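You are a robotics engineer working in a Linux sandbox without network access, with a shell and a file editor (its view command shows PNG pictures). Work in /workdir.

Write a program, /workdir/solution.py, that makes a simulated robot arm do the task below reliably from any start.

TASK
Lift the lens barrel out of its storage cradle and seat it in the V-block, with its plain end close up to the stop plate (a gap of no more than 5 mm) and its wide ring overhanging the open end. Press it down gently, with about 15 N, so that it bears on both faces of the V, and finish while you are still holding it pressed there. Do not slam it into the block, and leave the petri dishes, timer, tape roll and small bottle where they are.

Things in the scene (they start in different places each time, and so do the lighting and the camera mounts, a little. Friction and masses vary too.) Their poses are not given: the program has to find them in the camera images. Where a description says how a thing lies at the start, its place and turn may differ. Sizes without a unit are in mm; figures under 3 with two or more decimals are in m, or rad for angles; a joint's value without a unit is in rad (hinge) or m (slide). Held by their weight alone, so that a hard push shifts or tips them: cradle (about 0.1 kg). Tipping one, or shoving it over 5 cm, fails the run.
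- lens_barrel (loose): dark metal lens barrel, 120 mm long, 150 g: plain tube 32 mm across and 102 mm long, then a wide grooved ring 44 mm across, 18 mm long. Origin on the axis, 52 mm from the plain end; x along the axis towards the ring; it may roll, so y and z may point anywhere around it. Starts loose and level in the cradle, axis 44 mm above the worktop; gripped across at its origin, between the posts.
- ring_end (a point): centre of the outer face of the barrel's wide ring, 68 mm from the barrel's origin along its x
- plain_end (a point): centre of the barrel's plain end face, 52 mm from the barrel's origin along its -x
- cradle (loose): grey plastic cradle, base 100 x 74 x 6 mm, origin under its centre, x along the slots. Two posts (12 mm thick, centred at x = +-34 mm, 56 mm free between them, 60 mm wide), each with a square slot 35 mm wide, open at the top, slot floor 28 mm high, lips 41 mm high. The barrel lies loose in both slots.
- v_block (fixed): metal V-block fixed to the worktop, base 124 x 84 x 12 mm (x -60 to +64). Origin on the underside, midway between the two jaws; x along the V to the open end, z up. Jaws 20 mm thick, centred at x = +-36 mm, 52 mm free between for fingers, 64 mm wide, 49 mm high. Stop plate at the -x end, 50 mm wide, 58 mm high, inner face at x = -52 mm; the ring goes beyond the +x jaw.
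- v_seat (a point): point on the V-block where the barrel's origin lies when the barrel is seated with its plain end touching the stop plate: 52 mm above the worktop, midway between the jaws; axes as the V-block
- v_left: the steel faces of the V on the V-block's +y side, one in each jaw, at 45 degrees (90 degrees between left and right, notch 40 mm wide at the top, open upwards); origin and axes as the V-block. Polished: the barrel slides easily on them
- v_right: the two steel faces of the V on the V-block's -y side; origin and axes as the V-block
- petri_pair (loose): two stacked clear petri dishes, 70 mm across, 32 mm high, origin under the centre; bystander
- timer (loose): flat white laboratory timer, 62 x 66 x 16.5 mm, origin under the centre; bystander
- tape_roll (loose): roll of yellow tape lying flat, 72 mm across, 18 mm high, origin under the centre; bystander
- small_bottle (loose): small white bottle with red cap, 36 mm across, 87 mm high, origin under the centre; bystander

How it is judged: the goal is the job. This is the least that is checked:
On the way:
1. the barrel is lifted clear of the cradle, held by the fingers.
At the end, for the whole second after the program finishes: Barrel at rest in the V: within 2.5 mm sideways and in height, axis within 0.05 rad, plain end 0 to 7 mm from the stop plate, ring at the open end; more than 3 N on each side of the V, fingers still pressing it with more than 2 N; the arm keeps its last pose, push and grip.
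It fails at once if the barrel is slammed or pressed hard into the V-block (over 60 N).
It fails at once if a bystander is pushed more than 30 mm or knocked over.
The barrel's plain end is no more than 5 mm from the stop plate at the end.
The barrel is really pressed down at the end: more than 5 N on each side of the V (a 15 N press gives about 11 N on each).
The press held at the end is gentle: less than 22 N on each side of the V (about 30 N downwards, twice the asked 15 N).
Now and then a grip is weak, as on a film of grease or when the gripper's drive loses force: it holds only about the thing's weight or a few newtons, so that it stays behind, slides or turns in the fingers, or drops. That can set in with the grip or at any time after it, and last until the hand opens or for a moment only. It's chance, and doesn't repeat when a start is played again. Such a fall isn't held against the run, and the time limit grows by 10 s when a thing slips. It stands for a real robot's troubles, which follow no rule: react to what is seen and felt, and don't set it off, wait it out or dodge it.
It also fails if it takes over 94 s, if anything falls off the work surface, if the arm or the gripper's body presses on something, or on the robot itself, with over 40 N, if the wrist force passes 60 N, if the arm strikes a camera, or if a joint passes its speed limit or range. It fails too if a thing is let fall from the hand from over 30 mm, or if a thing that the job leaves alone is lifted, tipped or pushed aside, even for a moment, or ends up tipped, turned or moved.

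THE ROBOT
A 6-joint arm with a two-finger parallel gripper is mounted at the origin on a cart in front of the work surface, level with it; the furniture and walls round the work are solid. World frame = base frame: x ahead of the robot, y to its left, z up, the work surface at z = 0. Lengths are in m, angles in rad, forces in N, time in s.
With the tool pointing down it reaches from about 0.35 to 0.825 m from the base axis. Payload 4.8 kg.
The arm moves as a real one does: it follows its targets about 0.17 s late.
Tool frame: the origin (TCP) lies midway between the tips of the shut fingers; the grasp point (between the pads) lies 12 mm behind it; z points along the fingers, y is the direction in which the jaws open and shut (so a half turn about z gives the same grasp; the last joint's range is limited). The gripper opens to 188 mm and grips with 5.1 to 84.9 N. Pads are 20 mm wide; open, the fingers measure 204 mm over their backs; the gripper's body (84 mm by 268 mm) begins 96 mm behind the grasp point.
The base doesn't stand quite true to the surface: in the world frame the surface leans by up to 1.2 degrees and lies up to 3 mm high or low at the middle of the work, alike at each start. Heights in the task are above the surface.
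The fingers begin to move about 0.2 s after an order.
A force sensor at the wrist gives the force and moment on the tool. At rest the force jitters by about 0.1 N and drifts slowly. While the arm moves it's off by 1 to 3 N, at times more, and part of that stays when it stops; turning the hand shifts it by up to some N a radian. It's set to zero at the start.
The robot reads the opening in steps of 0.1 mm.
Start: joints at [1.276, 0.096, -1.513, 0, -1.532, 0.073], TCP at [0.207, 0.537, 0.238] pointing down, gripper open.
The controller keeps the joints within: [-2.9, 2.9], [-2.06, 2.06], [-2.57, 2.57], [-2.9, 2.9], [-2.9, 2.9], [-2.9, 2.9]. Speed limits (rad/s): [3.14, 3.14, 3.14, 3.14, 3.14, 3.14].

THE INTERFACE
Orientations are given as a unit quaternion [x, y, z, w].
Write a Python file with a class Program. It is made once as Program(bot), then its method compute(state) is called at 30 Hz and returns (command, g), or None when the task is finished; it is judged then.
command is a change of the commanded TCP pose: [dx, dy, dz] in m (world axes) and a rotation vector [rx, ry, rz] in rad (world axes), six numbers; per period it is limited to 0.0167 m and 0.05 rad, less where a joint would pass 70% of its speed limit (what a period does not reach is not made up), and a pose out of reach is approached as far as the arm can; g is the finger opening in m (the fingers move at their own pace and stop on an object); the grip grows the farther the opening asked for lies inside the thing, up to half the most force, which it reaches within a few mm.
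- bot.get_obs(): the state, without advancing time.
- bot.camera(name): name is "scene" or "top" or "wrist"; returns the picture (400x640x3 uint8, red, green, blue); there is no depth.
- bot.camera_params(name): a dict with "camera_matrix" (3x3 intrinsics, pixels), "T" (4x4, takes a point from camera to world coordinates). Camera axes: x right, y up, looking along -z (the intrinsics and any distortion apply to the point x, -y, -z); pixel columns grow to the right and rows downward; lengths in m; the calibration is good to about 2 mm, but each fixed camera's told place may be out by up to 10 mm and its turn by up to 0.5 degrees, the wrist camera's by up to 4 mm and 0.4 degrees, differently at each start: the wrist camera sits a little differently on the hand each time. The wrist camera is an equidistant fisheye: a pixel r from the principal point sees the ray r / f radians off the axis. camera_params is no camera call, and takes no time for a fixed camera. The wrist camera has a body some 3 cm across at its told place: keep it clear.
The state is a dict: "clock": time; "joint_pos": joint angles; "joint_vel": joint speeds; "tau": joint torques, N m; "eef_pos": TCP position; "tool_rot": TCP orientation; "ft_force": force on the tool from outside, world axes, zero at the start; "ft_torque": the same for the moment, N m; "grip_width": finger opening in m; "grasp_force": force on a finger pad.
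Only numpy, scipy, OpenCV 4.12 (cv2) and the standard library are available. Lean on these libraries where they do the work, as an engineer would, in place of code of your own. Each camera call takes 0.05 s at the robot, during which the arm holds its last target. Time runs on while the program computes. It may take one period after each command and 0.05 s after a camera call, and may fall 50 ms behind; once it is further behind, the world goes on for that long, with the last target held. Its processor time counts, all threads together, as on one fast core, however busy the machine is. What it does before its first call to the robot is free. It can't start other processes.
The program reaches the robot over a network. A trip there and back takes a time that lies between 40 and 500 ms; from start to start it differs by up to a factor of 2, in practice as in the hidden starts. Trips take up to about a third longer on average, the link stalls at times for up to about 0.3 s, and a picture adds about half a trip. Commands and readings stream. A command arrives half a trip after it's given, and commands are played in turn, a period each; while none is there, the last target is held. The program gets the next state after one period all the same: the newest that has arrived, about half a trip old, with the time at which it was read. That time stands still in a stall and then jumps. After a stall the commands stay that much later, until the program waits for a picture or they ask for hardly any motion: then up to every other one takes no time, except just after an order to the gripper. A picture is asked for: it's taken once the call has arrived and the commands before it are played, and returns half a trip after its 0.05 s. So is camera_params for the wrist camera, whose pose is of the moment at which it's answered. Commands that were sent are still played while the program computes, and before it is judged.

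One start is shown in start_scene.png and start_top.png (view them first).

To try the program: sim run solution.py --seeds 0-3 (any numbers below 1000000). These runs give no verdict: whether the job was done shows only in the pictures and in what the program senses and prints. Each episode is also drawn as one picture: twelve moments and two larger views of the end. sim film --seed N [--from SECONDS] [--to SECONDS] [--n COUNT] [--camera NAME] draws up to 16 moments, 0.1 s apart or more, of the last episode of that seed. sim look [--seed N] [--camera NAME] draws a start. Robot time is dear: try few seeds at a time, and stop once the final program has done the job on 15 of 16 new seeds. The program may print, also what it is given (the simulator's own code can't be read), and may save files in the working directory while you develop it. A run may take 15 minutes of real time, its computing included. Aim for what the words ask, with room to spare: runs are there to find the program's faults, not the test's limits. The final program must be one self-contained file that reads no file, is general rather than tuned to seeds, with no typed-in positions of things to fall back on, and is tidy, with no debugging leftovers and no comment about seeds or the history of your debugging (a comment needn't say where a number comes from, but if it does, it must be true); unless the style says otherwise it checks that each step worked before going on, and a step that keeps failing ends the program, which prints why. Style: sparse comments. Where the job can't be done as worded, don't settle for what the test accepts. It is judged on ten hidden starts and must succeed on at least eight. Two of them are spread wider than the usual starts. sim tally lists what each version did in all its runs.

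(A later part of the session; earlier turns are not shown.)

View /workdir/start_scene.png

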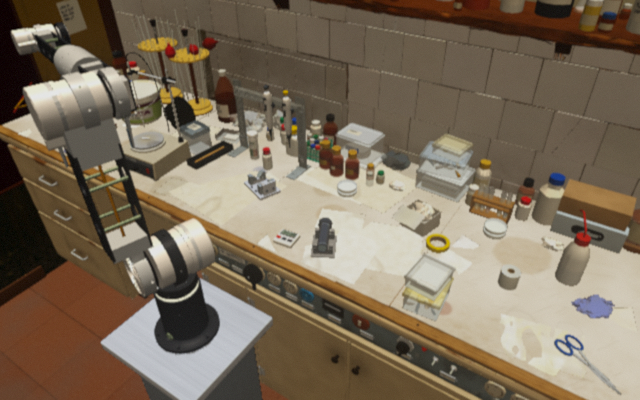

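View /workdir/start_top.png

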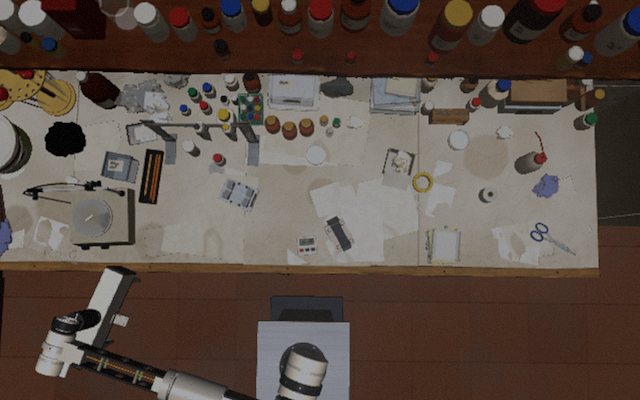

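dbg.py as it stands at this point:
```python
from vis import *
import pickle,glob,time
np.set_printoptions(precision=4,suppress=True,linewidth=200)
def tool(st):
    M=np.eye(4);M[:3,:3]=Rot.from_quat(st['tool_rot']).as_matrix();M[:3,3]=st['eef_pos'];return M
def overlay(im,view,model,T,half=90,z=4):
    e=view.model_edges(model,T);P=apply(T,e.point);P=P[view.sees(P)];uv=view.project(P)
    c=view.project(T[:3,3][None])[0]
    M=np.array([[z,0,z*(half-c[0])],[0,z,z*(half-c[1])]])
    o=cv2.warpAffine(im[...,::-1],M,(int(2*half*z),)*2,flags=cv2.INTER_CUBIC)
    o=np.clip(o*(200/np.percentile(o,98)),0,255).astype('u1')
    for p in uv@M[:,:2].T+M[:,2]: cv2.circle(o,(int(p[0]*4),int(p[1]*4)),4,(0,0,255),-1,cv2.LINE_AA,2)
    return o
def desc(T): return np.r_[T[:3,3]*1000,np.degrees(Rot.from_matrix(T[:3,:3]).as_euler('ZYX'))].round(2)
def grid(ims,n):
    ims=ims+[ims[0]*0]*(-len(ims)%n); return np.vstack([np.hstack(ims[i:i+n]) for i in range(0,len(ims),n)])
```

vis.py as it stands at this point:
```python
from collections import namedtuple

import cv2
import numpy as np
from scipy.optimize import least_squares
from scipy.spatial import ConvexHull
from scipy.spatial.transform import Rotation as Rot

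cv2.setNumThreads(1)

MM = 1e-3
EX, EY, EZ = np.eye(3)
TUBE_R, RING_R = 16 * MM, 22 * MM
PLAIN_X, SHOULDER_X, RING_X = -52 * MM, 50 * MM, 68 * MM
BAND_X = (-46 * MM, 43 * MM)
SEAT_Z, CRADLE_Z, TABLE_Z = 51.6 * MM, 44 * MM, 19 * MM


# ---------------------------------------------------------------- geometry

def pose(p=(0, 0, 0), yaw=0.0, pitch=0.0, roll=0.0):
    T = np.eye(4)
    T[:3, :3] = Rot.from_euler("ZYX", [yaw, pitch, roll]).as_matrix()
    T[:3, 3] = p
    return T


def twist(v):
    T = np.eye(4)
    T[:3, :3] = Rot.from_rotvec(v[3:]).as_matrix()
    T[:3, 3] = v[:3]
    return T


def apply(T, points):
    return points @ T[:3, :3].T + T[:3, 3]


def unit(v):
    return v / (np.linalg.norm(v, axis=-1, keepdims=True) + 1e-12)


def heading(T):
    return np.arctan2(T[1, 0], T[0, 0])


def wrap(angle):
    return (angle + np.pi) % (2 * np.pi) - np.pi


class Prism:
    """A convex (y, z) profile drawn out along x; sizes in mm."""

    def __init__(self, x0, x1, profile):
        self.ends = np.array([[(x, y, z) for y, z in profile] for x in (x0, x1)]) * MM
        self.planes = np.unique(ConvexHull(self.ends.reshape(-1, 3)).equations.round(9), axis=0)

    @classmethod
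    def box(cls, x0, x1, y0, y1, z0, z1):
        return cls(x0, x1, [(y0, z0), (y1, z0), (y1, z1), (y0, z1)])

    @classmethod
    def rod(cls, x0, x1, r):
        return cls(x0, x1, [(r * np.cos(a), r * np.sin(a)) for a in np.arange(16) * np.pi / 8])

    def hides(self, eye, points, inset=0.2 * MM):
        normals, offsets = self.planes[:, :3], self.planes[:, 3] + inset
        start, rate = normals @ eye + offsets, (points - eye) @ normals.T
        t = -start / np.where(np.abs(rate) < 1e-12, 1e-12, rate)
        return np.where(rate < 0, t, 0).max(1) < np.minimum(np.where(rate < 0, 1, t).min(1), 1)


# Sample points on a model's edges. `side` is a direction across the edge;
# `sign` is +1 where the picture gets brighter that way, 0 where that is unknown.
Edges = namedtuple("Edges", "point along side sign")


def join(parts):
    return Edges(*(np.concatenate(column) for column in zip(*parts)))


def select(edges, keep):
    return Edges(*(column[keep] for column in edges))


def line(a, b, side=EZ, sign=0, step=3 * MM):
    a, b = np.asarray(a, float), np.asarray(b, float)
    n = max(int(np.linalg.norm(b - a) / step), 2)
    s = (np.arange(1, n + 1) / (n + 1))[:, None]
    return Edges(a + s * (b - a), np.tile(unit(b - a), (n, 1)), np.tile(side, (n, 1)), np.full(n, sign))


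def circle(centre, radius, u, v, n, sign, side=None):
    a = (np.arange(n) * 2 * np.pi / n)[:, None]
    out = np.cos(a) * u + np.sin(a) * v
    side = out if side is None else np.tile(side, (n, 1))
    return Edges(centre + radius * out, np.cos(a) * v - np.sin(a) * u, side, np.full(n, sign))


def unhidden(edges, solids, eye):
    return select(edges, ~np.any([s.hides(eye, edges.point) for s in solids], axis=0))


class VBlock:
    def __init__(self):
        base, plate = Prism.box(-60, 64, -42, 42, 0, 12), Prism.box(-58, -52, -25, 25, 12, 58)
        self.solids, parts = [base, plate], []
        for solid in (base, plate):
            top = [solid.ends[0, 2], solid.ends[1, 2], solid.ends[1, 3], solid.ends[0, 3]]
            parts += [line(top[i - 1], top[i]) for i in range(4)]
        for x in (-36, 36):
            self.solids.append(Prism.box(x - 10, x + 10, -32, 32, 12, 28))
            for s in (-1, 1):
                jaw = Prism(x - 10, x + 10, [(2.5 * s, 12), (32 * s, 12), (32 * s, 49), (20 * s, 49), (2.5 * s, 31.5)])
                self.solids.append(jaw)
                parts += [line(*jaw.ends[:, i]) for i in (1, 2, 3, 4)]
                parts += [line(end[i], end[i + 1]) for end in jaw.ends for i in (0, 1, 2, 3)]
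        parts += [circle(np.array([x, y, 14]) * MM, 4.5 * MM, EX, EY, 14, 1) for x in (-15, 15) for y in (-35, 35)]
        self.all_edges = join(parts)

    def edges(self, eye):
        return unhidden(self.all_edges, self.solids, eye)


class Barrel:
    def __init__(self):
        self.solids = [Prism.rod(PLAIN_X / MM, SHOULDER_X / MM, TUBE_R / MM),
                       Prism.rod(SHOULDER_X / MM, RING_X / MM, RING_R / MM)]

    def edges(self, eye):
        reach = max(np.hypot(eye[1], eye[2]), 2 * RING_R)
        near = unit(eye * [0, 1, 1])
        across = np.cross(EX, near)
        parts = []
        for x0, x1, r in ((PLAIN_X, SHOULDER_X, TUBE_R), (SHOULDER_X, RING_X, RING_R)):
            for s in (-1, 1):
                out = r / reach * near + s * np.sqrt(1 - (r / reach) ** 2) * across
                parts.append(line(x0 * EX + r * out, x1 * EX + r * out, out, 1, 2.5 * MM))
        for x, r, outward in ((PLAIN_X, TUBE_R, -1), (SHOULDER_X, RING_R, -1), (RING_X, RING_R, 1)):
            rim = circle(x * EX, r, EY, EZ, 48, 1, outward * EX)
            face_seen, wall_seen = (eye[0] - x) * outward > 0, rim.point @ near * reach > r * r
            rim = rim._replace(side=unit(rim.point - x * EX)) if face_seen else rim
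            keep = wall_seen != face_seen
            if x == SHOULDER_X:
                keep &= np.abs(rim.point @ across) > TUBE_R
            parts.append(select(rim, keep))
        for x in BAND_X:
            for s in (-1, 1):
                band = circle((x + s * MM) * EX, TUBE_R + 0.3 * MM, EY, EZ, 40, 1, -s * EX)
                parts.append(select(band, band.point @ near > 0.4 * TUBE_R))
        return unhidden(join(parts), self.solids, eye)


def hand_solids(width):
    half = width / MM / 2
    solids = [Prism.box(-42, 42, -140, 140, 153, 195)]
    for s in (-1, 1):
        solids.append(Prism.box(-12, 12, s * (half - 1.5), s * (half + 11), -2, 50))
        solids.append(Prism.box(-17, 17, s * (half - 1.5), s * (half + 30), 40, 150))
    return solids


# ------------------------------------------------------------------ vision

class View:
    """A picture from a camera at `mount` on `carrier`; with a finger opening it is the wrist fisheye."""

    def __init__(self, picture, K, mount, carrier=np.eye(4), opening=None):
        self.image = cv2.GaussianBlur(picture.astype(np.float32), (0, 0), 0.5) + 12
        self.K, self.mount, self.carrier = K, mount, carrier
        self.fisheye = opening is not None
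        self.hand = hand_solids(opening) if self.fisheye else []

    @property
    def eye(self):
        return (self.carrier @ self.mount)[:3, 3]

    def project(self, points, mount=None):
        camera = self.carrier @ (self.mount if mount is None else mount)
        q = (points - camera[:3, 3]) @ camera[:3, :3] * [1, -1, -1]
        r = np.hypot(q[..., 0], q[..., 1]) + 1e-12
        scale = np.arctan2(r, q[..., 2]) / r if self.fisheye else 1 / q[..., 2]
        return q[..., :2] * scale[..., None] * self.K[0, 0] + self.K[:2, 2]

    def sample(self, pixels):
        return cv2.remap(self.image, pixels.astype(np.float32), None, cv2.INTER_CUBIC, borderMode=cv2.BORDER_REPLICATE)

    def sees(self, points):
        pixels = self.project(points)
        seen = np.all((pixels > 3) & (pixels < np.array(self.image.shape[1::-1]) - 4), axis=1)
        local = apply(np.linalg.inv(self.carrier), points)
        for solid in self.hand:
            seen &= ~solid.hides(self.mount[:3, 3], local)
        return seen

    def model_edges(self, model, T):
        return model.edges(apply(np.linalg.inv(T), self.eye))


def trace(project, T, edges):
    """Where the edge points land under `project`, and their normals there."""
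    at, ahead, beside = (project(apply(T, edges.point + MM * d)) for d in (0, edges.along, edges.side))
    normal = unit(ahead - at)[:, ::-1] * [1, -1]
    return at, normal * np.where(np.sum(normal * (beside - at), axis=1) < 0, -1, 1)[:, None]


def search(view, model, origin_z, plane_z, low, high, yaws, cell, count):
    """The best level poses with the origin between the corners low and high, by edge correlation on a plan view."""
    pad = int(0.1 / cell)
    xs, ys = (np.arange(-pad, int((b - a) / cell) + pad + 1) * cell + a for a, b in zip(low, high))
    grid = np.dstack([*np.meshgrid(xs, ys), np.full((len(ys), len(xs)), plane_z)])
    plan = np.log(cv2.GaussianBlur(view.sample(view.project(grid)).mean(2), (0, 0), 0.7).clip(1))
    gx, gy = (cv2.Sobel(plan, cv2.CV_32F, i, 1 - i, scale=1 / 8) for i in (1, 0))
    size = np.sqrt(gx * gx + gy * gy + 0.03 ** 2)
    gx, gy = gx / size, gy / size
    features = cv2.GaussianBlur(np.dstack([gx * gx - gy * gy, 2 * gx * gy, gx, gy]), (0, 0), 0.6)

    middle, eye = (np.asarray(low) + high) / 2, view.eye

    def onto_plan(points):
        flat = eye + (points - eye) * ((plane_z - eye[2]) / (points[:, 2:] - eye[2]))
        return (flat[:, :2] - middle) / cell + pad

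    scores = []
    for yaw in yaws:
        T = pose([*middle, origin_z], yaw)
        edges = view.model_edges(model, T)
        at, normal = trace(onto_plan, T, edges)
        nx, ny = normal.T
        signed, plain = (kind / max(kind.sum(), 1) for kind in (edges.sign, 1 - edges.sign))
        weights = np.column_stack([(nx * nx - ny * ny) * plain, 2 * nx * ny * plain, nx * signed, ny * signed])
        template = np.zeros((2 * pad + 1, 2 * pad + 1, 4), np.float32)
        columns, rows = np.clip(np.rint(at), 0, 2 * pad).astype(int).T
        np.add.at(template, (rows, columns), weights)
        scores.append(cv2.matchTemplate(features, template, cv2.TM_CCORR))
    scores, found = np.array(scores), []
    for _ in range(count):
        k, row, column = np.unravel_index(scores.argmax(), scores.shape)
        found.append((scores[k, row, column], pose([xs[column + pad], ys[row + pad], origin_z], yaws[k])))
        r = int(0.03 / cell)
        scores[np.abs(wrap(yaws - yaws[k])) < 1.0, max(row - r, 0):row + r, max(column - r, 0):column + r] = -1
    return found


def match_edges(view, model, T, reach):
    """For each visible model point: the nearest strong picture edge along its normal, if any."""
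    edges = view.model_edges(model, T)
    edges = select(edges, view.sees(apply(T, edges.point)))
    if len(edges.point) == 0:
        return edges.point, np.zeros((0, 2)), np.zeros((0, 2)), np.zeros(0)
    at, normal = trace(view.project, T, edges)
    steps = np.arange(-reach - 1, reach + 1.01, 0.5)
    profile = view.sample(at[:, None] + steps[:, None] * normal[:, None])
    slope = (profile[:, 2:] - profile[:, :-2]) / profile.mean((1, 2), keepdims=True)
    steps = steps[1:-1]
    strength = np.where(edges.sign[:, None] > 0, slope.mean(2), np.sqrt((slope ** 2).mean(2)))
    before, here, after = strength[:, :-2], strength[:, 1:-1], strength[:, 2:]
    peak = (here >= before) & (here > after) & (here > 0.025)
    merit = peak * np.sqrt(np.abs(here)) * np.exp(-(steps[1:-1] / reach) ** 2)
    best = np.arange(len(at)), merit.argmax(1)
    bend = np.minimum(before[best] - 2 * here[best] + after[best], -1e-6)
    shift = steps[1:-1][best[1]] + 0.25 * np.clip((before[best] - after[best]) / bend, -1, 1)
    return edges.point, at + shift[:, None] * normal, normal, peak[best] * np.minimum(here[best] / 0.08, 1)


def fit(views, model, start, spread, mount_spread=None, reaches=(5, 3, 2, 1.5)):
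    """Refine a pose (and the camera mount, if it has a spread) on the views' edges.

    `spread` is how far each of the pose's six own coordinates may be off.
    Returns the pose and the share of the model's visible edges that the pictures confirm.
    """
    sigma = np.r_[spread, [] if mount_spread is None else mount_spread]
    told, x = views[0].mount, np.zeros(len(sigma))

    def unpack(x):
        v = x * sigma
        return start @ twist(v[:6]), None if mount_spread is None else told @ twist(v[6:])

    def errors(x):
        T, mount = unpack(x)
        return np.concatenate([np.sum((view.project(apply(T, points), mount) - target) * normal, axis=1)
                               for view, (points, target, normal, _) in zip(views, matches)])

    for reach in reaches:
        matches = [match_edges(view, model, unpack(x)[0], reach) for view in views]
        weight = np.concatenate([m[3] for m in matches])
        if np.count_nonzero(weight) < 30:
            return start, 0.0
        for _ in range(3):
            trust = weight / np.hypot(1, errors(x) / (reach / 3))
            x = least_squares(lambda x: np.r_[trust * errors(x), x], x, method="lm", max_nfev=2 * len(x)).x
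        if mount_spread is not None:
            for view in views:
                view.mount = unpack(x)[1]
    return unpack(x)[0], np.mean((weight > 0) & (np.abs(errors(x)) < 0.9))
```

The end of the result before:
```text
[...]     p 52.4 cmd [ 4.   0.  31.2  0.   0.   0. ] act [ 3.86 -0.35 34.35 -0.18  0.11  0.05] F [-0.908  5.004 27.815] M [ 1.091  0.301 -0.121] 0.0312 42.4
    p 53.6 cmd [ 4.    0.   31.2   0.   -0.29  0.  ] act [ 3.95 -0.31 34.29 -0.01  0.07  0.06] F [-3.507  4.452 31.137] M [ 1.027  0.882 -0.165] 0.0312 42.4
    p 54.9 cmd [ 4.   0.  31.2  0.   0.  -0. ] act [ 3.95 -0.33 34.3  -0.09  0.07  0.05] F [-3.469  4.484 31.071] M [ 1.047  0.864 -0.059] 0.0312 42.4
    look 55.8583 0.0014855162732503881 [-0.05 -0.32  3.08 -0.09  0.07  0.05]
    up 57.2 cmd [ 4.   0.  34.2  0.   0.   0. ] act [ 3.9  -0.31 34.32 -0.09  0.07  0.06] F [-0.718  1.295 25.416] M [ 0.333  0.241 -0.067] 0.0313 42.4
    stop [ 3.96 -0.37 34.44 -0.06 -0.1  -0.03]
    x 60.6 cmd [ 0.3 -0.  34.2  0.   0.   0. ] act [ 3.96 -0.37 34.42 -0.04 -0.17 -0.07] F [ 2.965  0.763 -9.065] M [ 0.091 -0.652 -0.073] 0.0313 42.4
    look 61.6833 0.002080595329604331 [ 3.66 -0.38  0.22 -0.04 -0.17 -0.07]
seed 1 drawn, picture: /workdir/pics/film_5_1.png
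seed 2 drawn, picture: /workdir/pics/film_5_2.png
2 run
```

```bash
cd /workdir; ls d; cat > plot.py <<'E'
from dbg import *
import sys
def plot(t,series,W=1500,H=190):
    out=[]
    for name,ys in series:
        im=np.full((H,W,3),255,'u1');ys=[np.asarray(y) for y in ys];lo=min(y.min() for y in ys);hi=max(y.max() for y in ys)+1e-9
        X=lambda t_:(60+(t_-t[0])/(t[-1]-t[0])*(W-70));Y=lambda y:H-8-(y-lo)/(hi-lo)*(H-16)
        for k in range(int(t[0])+1,int(t[-1])+1):
            cv2.line(im,(int(X(k)),0),(int(X(k)),H),(230,)*3);cv2.putText(im,str(k),(int(X(k)),H-2),0,.35,(0,0,0))
        for v in np.linspace(lo,hi,5):
            cv2.line(im,(60,int(Y(v))),(W,int(Y(v))),(230,)*3);cv2.putText(im,'%.2f'%v,(0,int(Y(v))+4),0,.4,(0,0,0))
        for y,c in zip(ys,[(0,0,220),(0,150,0),(220,0,0),(0,0,0),(200,0,200),(0,180,180)]): cv2.polylines(im,[np.c_[X(t),Y(y)].astype('i4')],False,c,1,cv2.LINE_AA)
        cv2.putText(im,name,(70,14),0,.5,(0,0,0));out.append(im)
    return np.vstack(out)
if __name__=='__main__':
    ims=[]
    for f in sys.argv[1:]:
        l,s=pickle.load(open(f,'rb'));l=[x for x in l if x[0]['clock']>26]
        t=np.array([x[0]['clock'] for x in l]);g=lambda k:np.array([x[0][k] for x in l])
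        ims.append(plot(t,[('z act/cmd',[g('eef_pos')[:,2]*1e3,[x[1][2,3]*1e3 for x in l]]),('F',g('ft_force').T),('tau',(g('tau')-g('tau')[0]).T),('qd',g('joint_vel').T)]))
    cv2.imwrite('m.png',np.vstack(ims))
E
python3 plot.py d/e4*.pkl d/e5*.pkl; python3 -c "
from dbg import *
ims=[]
for f in sorted(glob.glob('d/e*')):
    l,s=pickle.load(open(f,'rb'))
    for i in (5,6,8): ims.append(cv2.resize(s[i][0][80:330,220:420,::-1],None,fx=2.6,fy=2.6,interpolation=cv2.INTER_CUBIC))
cv2.imwrite('m2.png',grid(ims,3))"
```

View /workdir/m.png

View /workdir/m2.png

```text
e415.pkl
e507.pkl
p1799218043473.pkl
p1799218043812.pkl
q0.pkl
```

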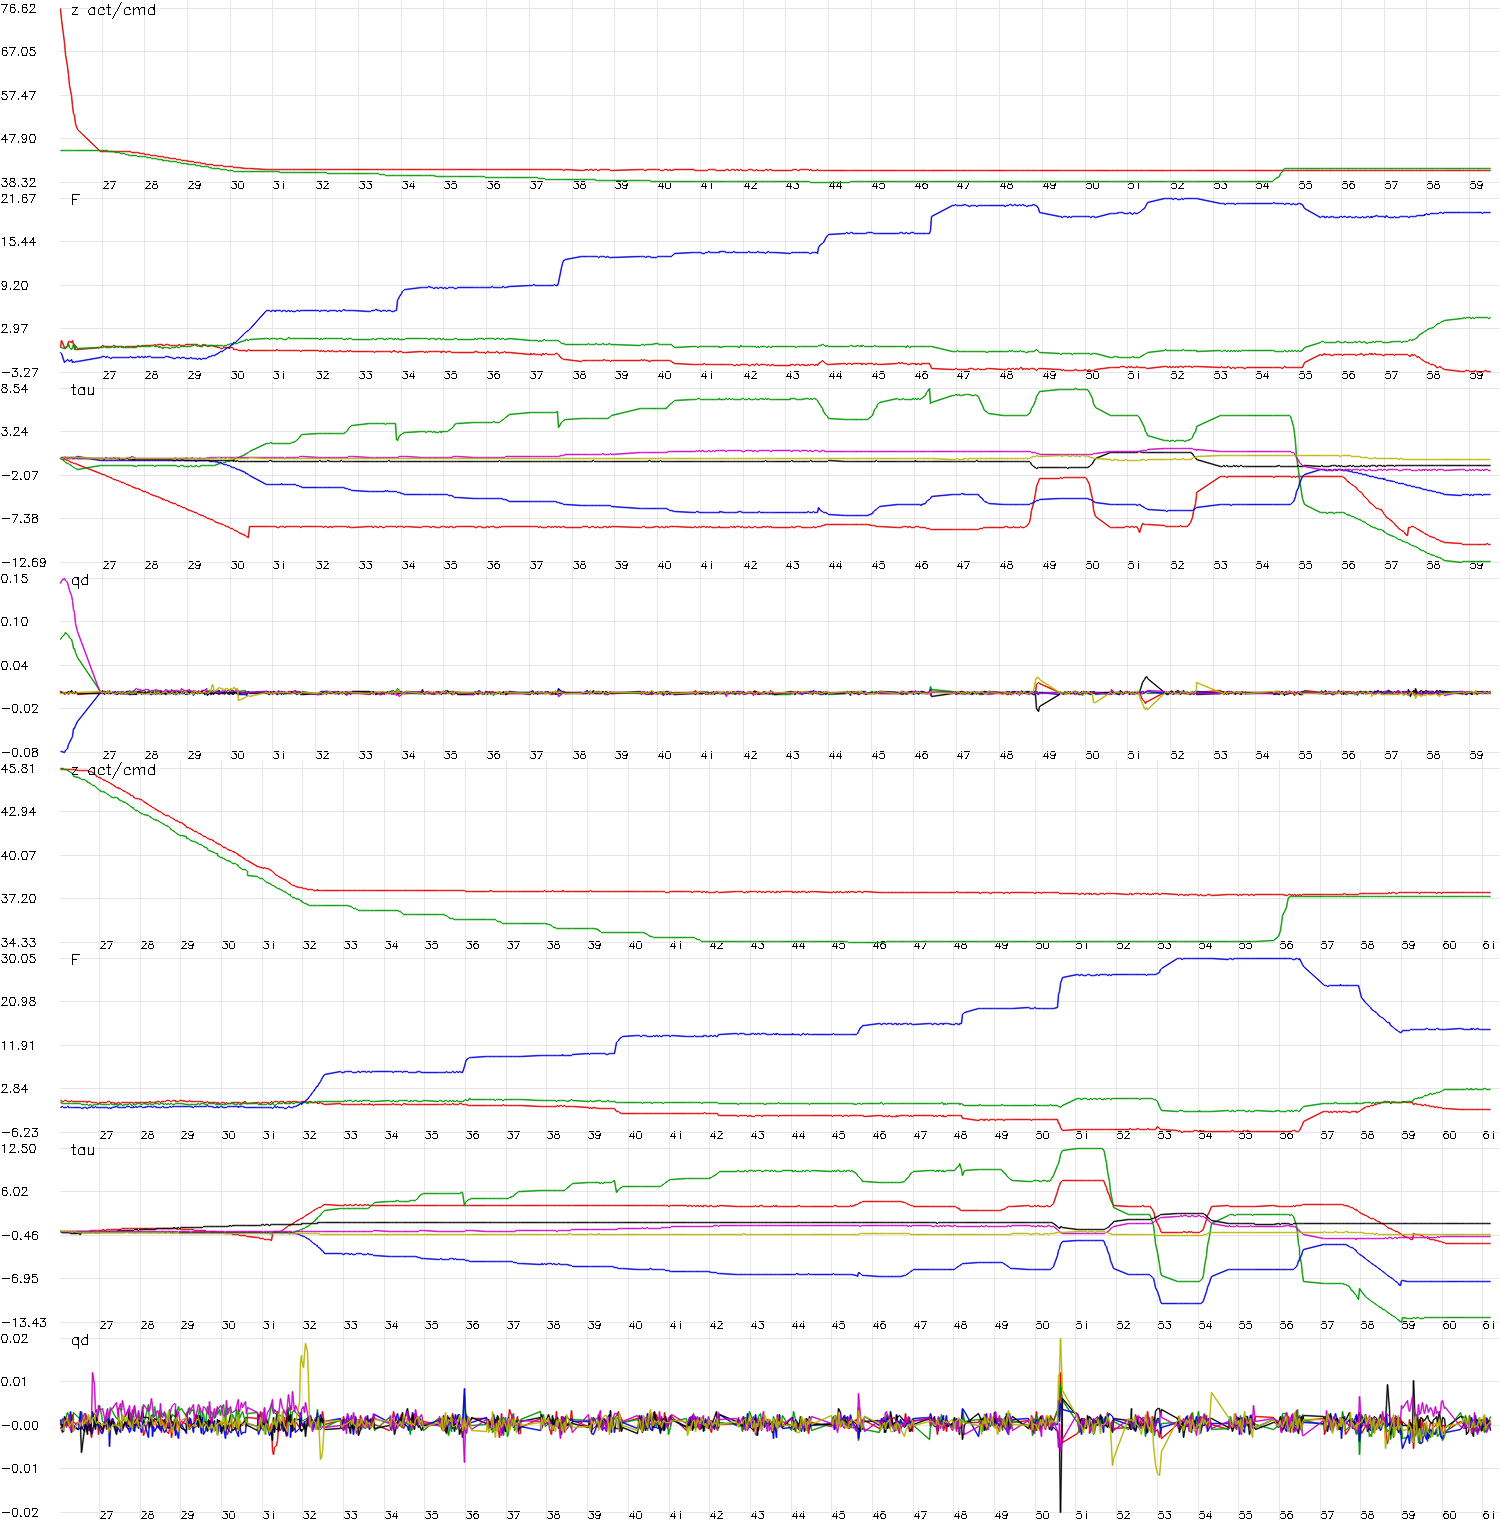

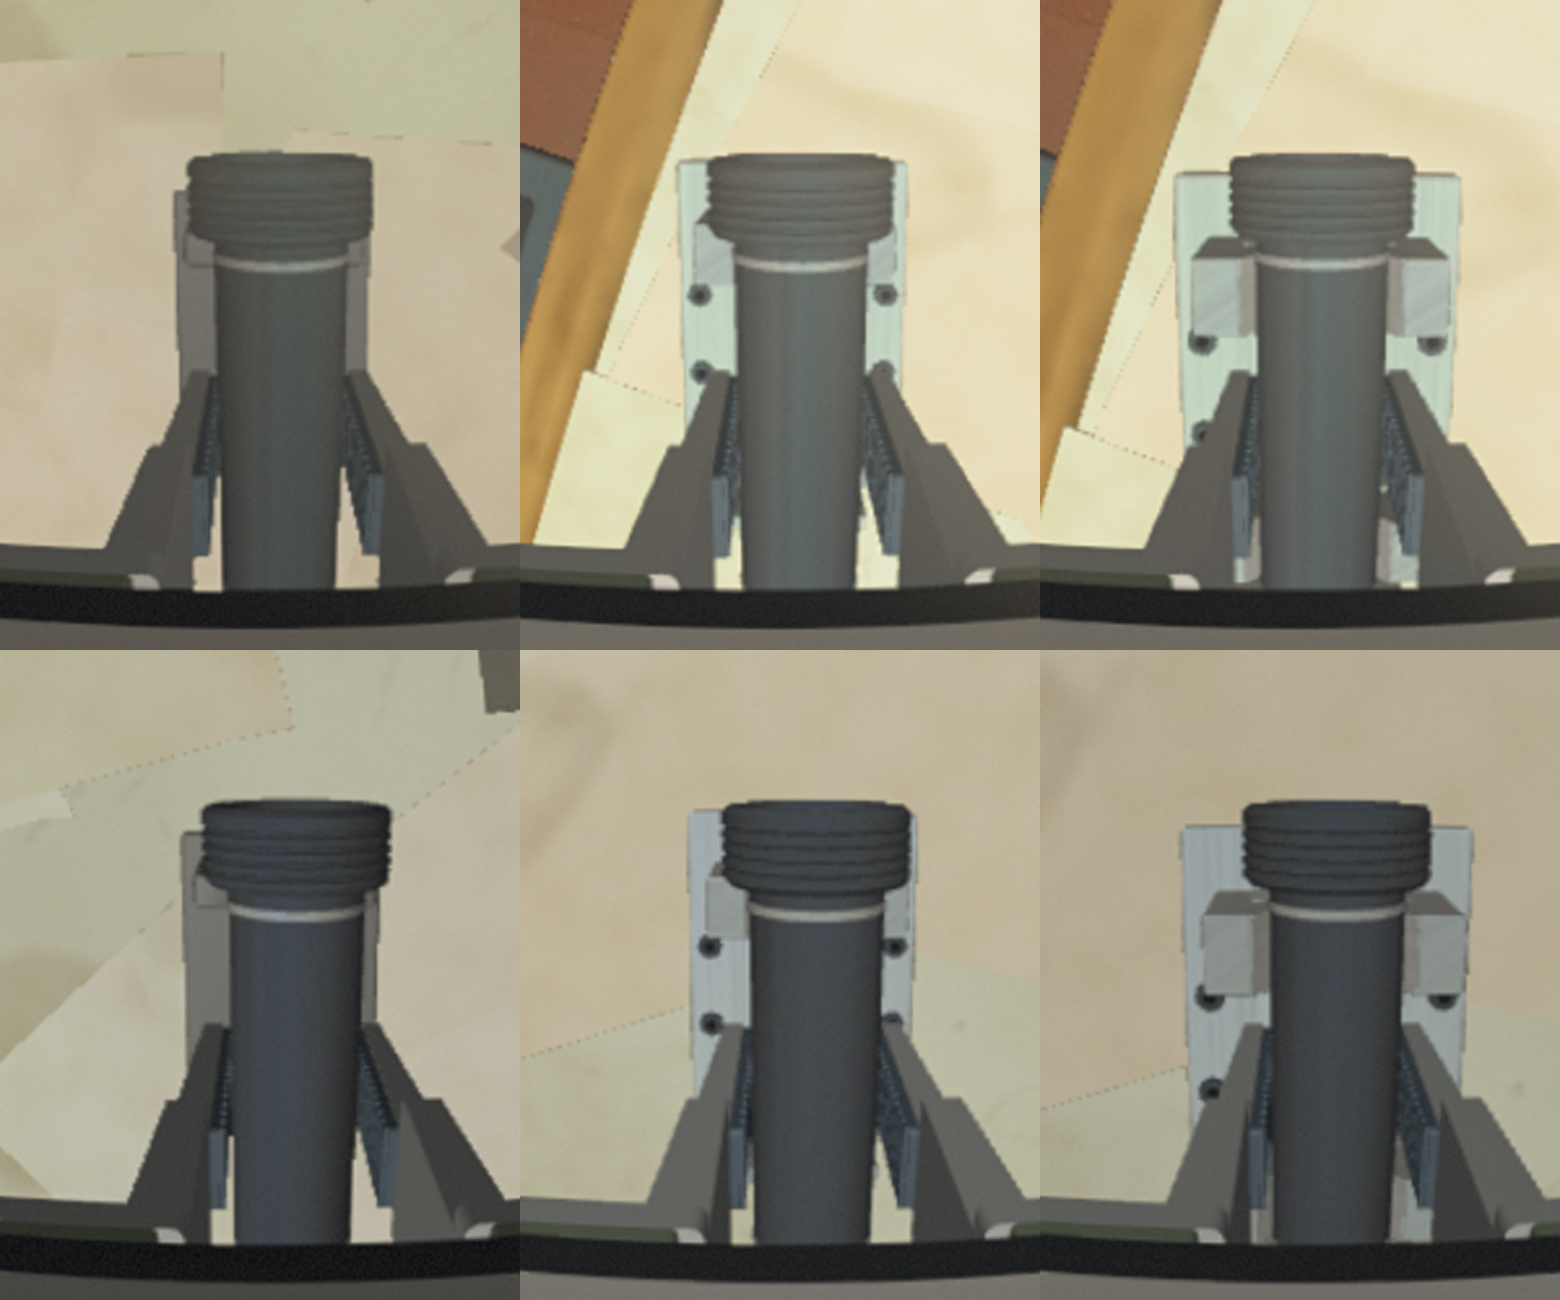

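```bash
cd /workdir; cat > t3.py <<'E'
from dbg import *
V,B=VBlock(),Barrel();ims=[]
for f in sorted(glob.glob('d/e*')):
    l,s=pickle.load(open(f,'rb'));vs=[View(*x) for x in s]
    T0=vs[3].carrier@pose((0,0,.014));S=[.01,.01,.01,1e-6,.05,.1]
    T,q=fit(vs[2:4],B,T0,S);print('two',desc(np.linalg.inv(vs[3].carrier)@T),q)
    for i in range(2,9):
        c=vs[max(i,3)].carrier
        Ti,q=fit([vs[i]],B,c@pose((0,0,.014)),S);print(i,desc(np.linalg.inv(c)@Ti),round(q,2))
        if i in (2,3,6): ims.append(overlay(s[i][0],vs[i],B,Ti@pose((.01,0,0))@pose((-.01,0,0)),110,2.8))
cv2.imwrite('m.png',grid(ims,3))
E
python3 t3.py
```

View /workdir/m.png

```text
two [-0.56 -0.37 12.16  0.09  2.22  0.  ] 0.7174447174447175
2 [ 0.08 -0.14 13.97 -0.02  2.39 -0.  ] 0.81
3 [-0.69 -0.5  11.57  0.25  2.08  0.  ] 0.74
4 [-0.72 -0.65 11.43  0.22  2.02  0.  ] 0.69
5 [-0.73 -0.62 11.01  0.21  1.98  0.  ] 0.73
6 [-0.68 -0.65 11.82  0.16  2.35  0.  ] 0.7
7 [-0.53 -0.67 11.48 -0.02  2.96 -0.  ] 0.74
8 [-0.04 -0.67 11.13 -0.11  1.62 -0.  ] 0.74
two [ 0.66  0.21 14.71  0.03  2.    0.  ] 0.732360097323601
2 [ 0.99  0.03 15.33 -0.01  3.57 -0.  ] 0.78
3 [ 0.63  0.32 14.09 -0.01  1.68 -0.  ] 0.79
4 [ 0.66 -0.1  14.11 -0.05  1.72 -0.  ] 0.75
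5 [ 0.78  0.06 15.21 -0.14  2.06 -0.  ] 0.77
6 [ 0.64 -0.02 14.08 -0.11  1.84 -0.  ] 0.75
7 [ 0.68 -0.   14.55 -0.24  2.02 -0.  ] 0.74
8 [ 0.76 -0.01 14.59 -0.24  2.26 -0.  ] 0.73
```

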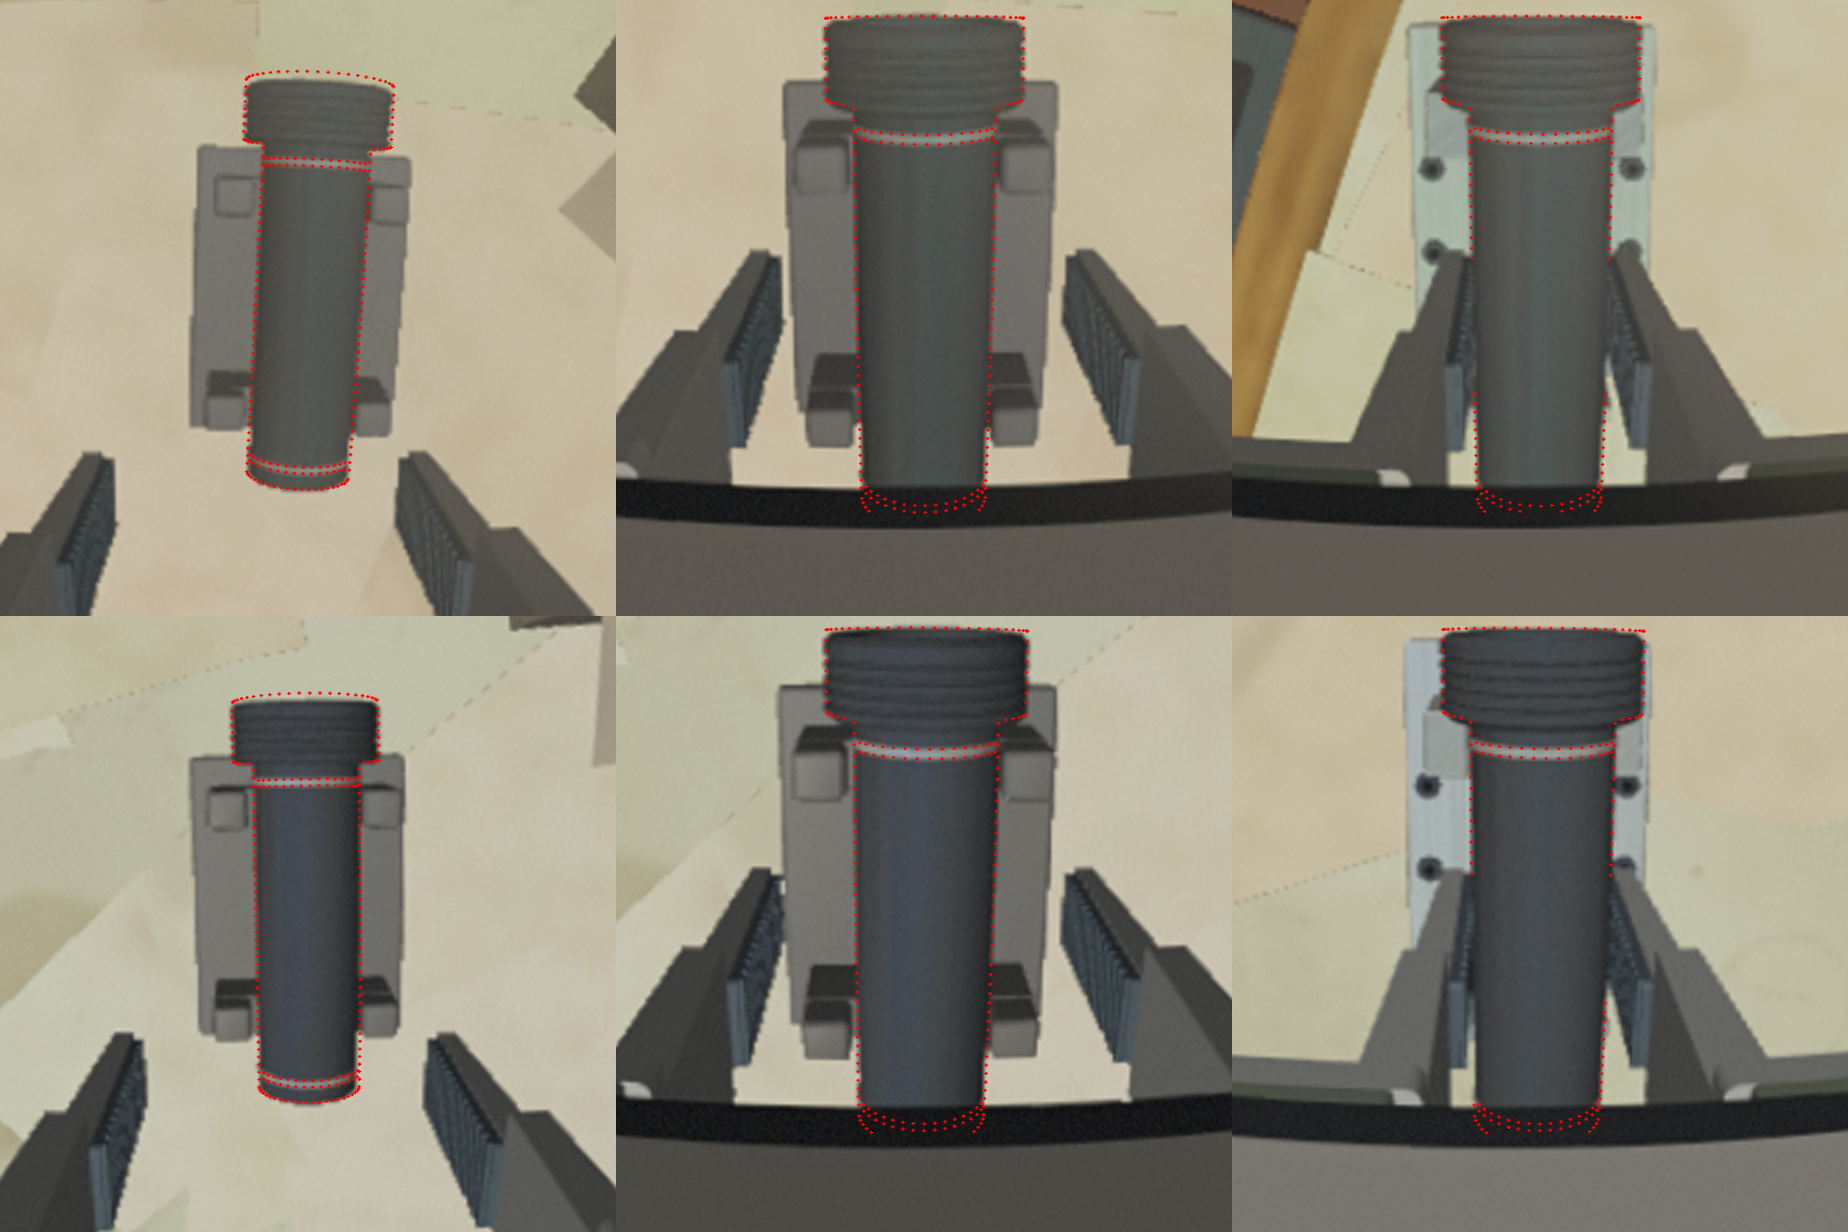

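```bash
cd /workdir; python3 - <<'E'
s=open('vis.py').read()
s=s.replace("-140, 140, 153, 195)","-140, 140, 145, 195)")
a=s.index("class Barrel:");b=s.index("def hand_solids")
s=s[:a]+'''class Barrel:
    """The barrel as it is seen: chamfered ends, a grooved ring and two bright bands; sizes in mm."""

    WALLS = ((-51.0, 50.0, 16.0), (51.0, 66.0, 21.8))  # from x, to x, radius
    RIMS = ((-51.5, 16.0, -1), (51.0, 21.8, -1), (66.0, 21.8, 1))  # x, radius, the way it faces
    BANDS = (-46.0, 43.0)

    def __init__(self):
        self.solids = [Prism.rod(*wall) for wall in self.WALLS]

    def edges(self, eye):
        reach = max(np.hypot(eye[1], eye[2]), 2 * RING_R)
        near = unit(eye * [0, 1, 1])
        across = np.cross(EX, near)
        parts = []
        for x0, x1, r in np.array(self.WALLS) * MM:
            for s in (-1, 1):
                out = r / reach * near + s * np.sqrt(1 - (r / reach) ** 2) * across
                parts.append(line(x0 * EX + r * out, x1 * EX + r * out, out, 1, 2.5 * MM))
        for x, r, facing in np.array(self.RIMS) * [MM, MM, 1]:
            face_seen = (eye[0] - x) * facing > 0
            rim = circle(x * EX, r, EY, EZ, 48, 1, None if face_seen else facing * EX)
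            outline = (rim.point @ near * reach > r * r) != face_seen
            if x * facing < 0:
                outline &= np.abs(rim.point @ across) > TUBE_R
            parts.append(select(rim, outline))
        for x in self.BANDS:
            for s in (-1, 1):
                band = circle((x + s) * MM * EX, TUBE_R + 0.3 * MM, EY, EZ, 40, 1, -s * EX)
                parts.append(select(band, band.point @ near > 0.4 * TUBE_R))
        return unhidden(join(parts), self.solids, eye)


'''+s[b:]
open('vis.py','w').write(s)
E
cat > t4.py <<'E'
from dbg import *
B=Barrel();rows=[]
for f,z in zip(sorted(glob.glob('d/e*')),(12.9,17.0)):
    l,s=pickle.load(open(f,'rb'));vs=[View(*x) for x in s]
    for i in (2,3,5,6,7):
        c=vs[max(i,3)].carrier
        Tf,q=fit([vs[i]],B,c@pose((0,0,.014)),[.01,.01,.01,1e-6,.05,.1])
        T,q=fit([vs[i]],B,c@pose((0,0,z*MM),pitch=-.01),[.01,.01,1e-6,1e-6,1e-6,.1])
        P,tg,n,w=match_edges(vs[i],B,T,2);e=np.sum((tg-vs[i].project(apply(T,P)))*n,1);x=P[:,0]*1e3;r=np.hypot(P[:,1],P[:,2])*1e3
        at=lambda v:abs(x-v)<1e-3
        G={'plain':at(B.RIMS[0][0]),'b1a':at(B.BANDS[0]-1),'b1b':at(B.BANDS[0]+1),'tube-':(abs(r-B.WALLS[0][2])<.01)&(x<0)&(x>-50),'tube+':(abs(r-B.WALLS[0][2])<.01)&(x>0),'b2a':at(B.BANDS[1]-1),'b2b':at(B.BANDS[1]+1),'sh':at(B.RIMS[1][0]),'ring':(x>52)&(x<65),'end':at(B.RIMS[2][0])}
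        print(i,desc(np.linalg.inv(c)@Tf),desc(np.linalg.inv(c)@T)[:2],round(q,2),' '.join('%s %.2f'%(k,np.median(e[g&(w>0)])) for k,g in G.items() if (g&(w>0)).sum()>1))
E
python3 t4.py
```

```text
2 [-0.1  -0.18 13.77 -0.03  3.27 -0.  ] [ 0.23 -0.25] 0.7 plain 1.65 b1a -0.79 b1b 0.55 tube- -0.16 tube+ -0.08 b2a 0.65 b2b -0.79 sh 1.60 ring -0.49 end 0.46
3 [ 0.41 -0.5  11.15  0.28 -0.91 -0.  ] [ 0.62 -0.48] 0.83 tube- -0.31 tube+ -0.16 b2a 0.02 b2b -0.12 sh 0.78 ring -0.19 end -0.21
5 [ 0.44 -0.65 11.29  0.33 -0.8  -0.  ] [ 0.65 -0.64] 0.88 tube- -0.41 tube+ -0.03 b2a 0.03 b2b -0.14 sh 0.56 ring -0.22 end -0.26
6 [ 0.45 -0.63 11.8   0.28 -0.54 -0.  ] [ 0.62 -0.63] 0.93 tube- -0.12 tube+ -0.10 b2a 0.10 b2b -0.19 sh 0.67 ring 0.03 end -0.31
7 [ 0.52 -0.68 11.49  0.12  0.23  0.  ] [ 0.95 -0.62] 0.84 tube- -0.08 tube+ -0.29 b2a 0.39 b2b -0.35 sh 0.23 ring -0.37 end -0.87
2 [ 1.51  0.15 17.05  0.09  2.05  0.  ] [2.01 0.16] 0.78 plain 1.41 b1a -0.97 b1b 0.44 tube- -0.32 tube+ -0.29 b2a 0.28 b2b -0.36 sh -0.14 ring -0.18 end 0.01
3 [ 1.85  0.29 14.88  0.18 -0.96 -0.  ] [2.09 0.35] 0.85 tube- -0.15 tube+ -0.26 b2a 0.02 b2b -0.24 sh 0.08 ring -0.03 end -0.10
5 [ 1.82 -0.04 14.3   0.11 -0.98 -0.  ] [2.13 0.21] 0.87 tube- -0.38 tube+ -0.17 b2a -0.02 b2b -0.29 sh 0.08 ring -0.36 end -0.18
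6 [ 1.81 -0.04 14.57  0.11 -0.73 -0.  ] [2.13 0.18] 0.85 tube- -0.23 tube+ -0.30 b2a 0.05 b2b -0.31 sh -0.65 ring -0.27 end -0.38
7 [ 1.84 -0.05 15.05 -0.02 -0.57  0.  ] [2.12 0.11] 0.81 tube- -0.23 tube+ -0.25 b2a 0.03 b2b -0.36 sh -0.39 ring -0.24 end -0.32
```

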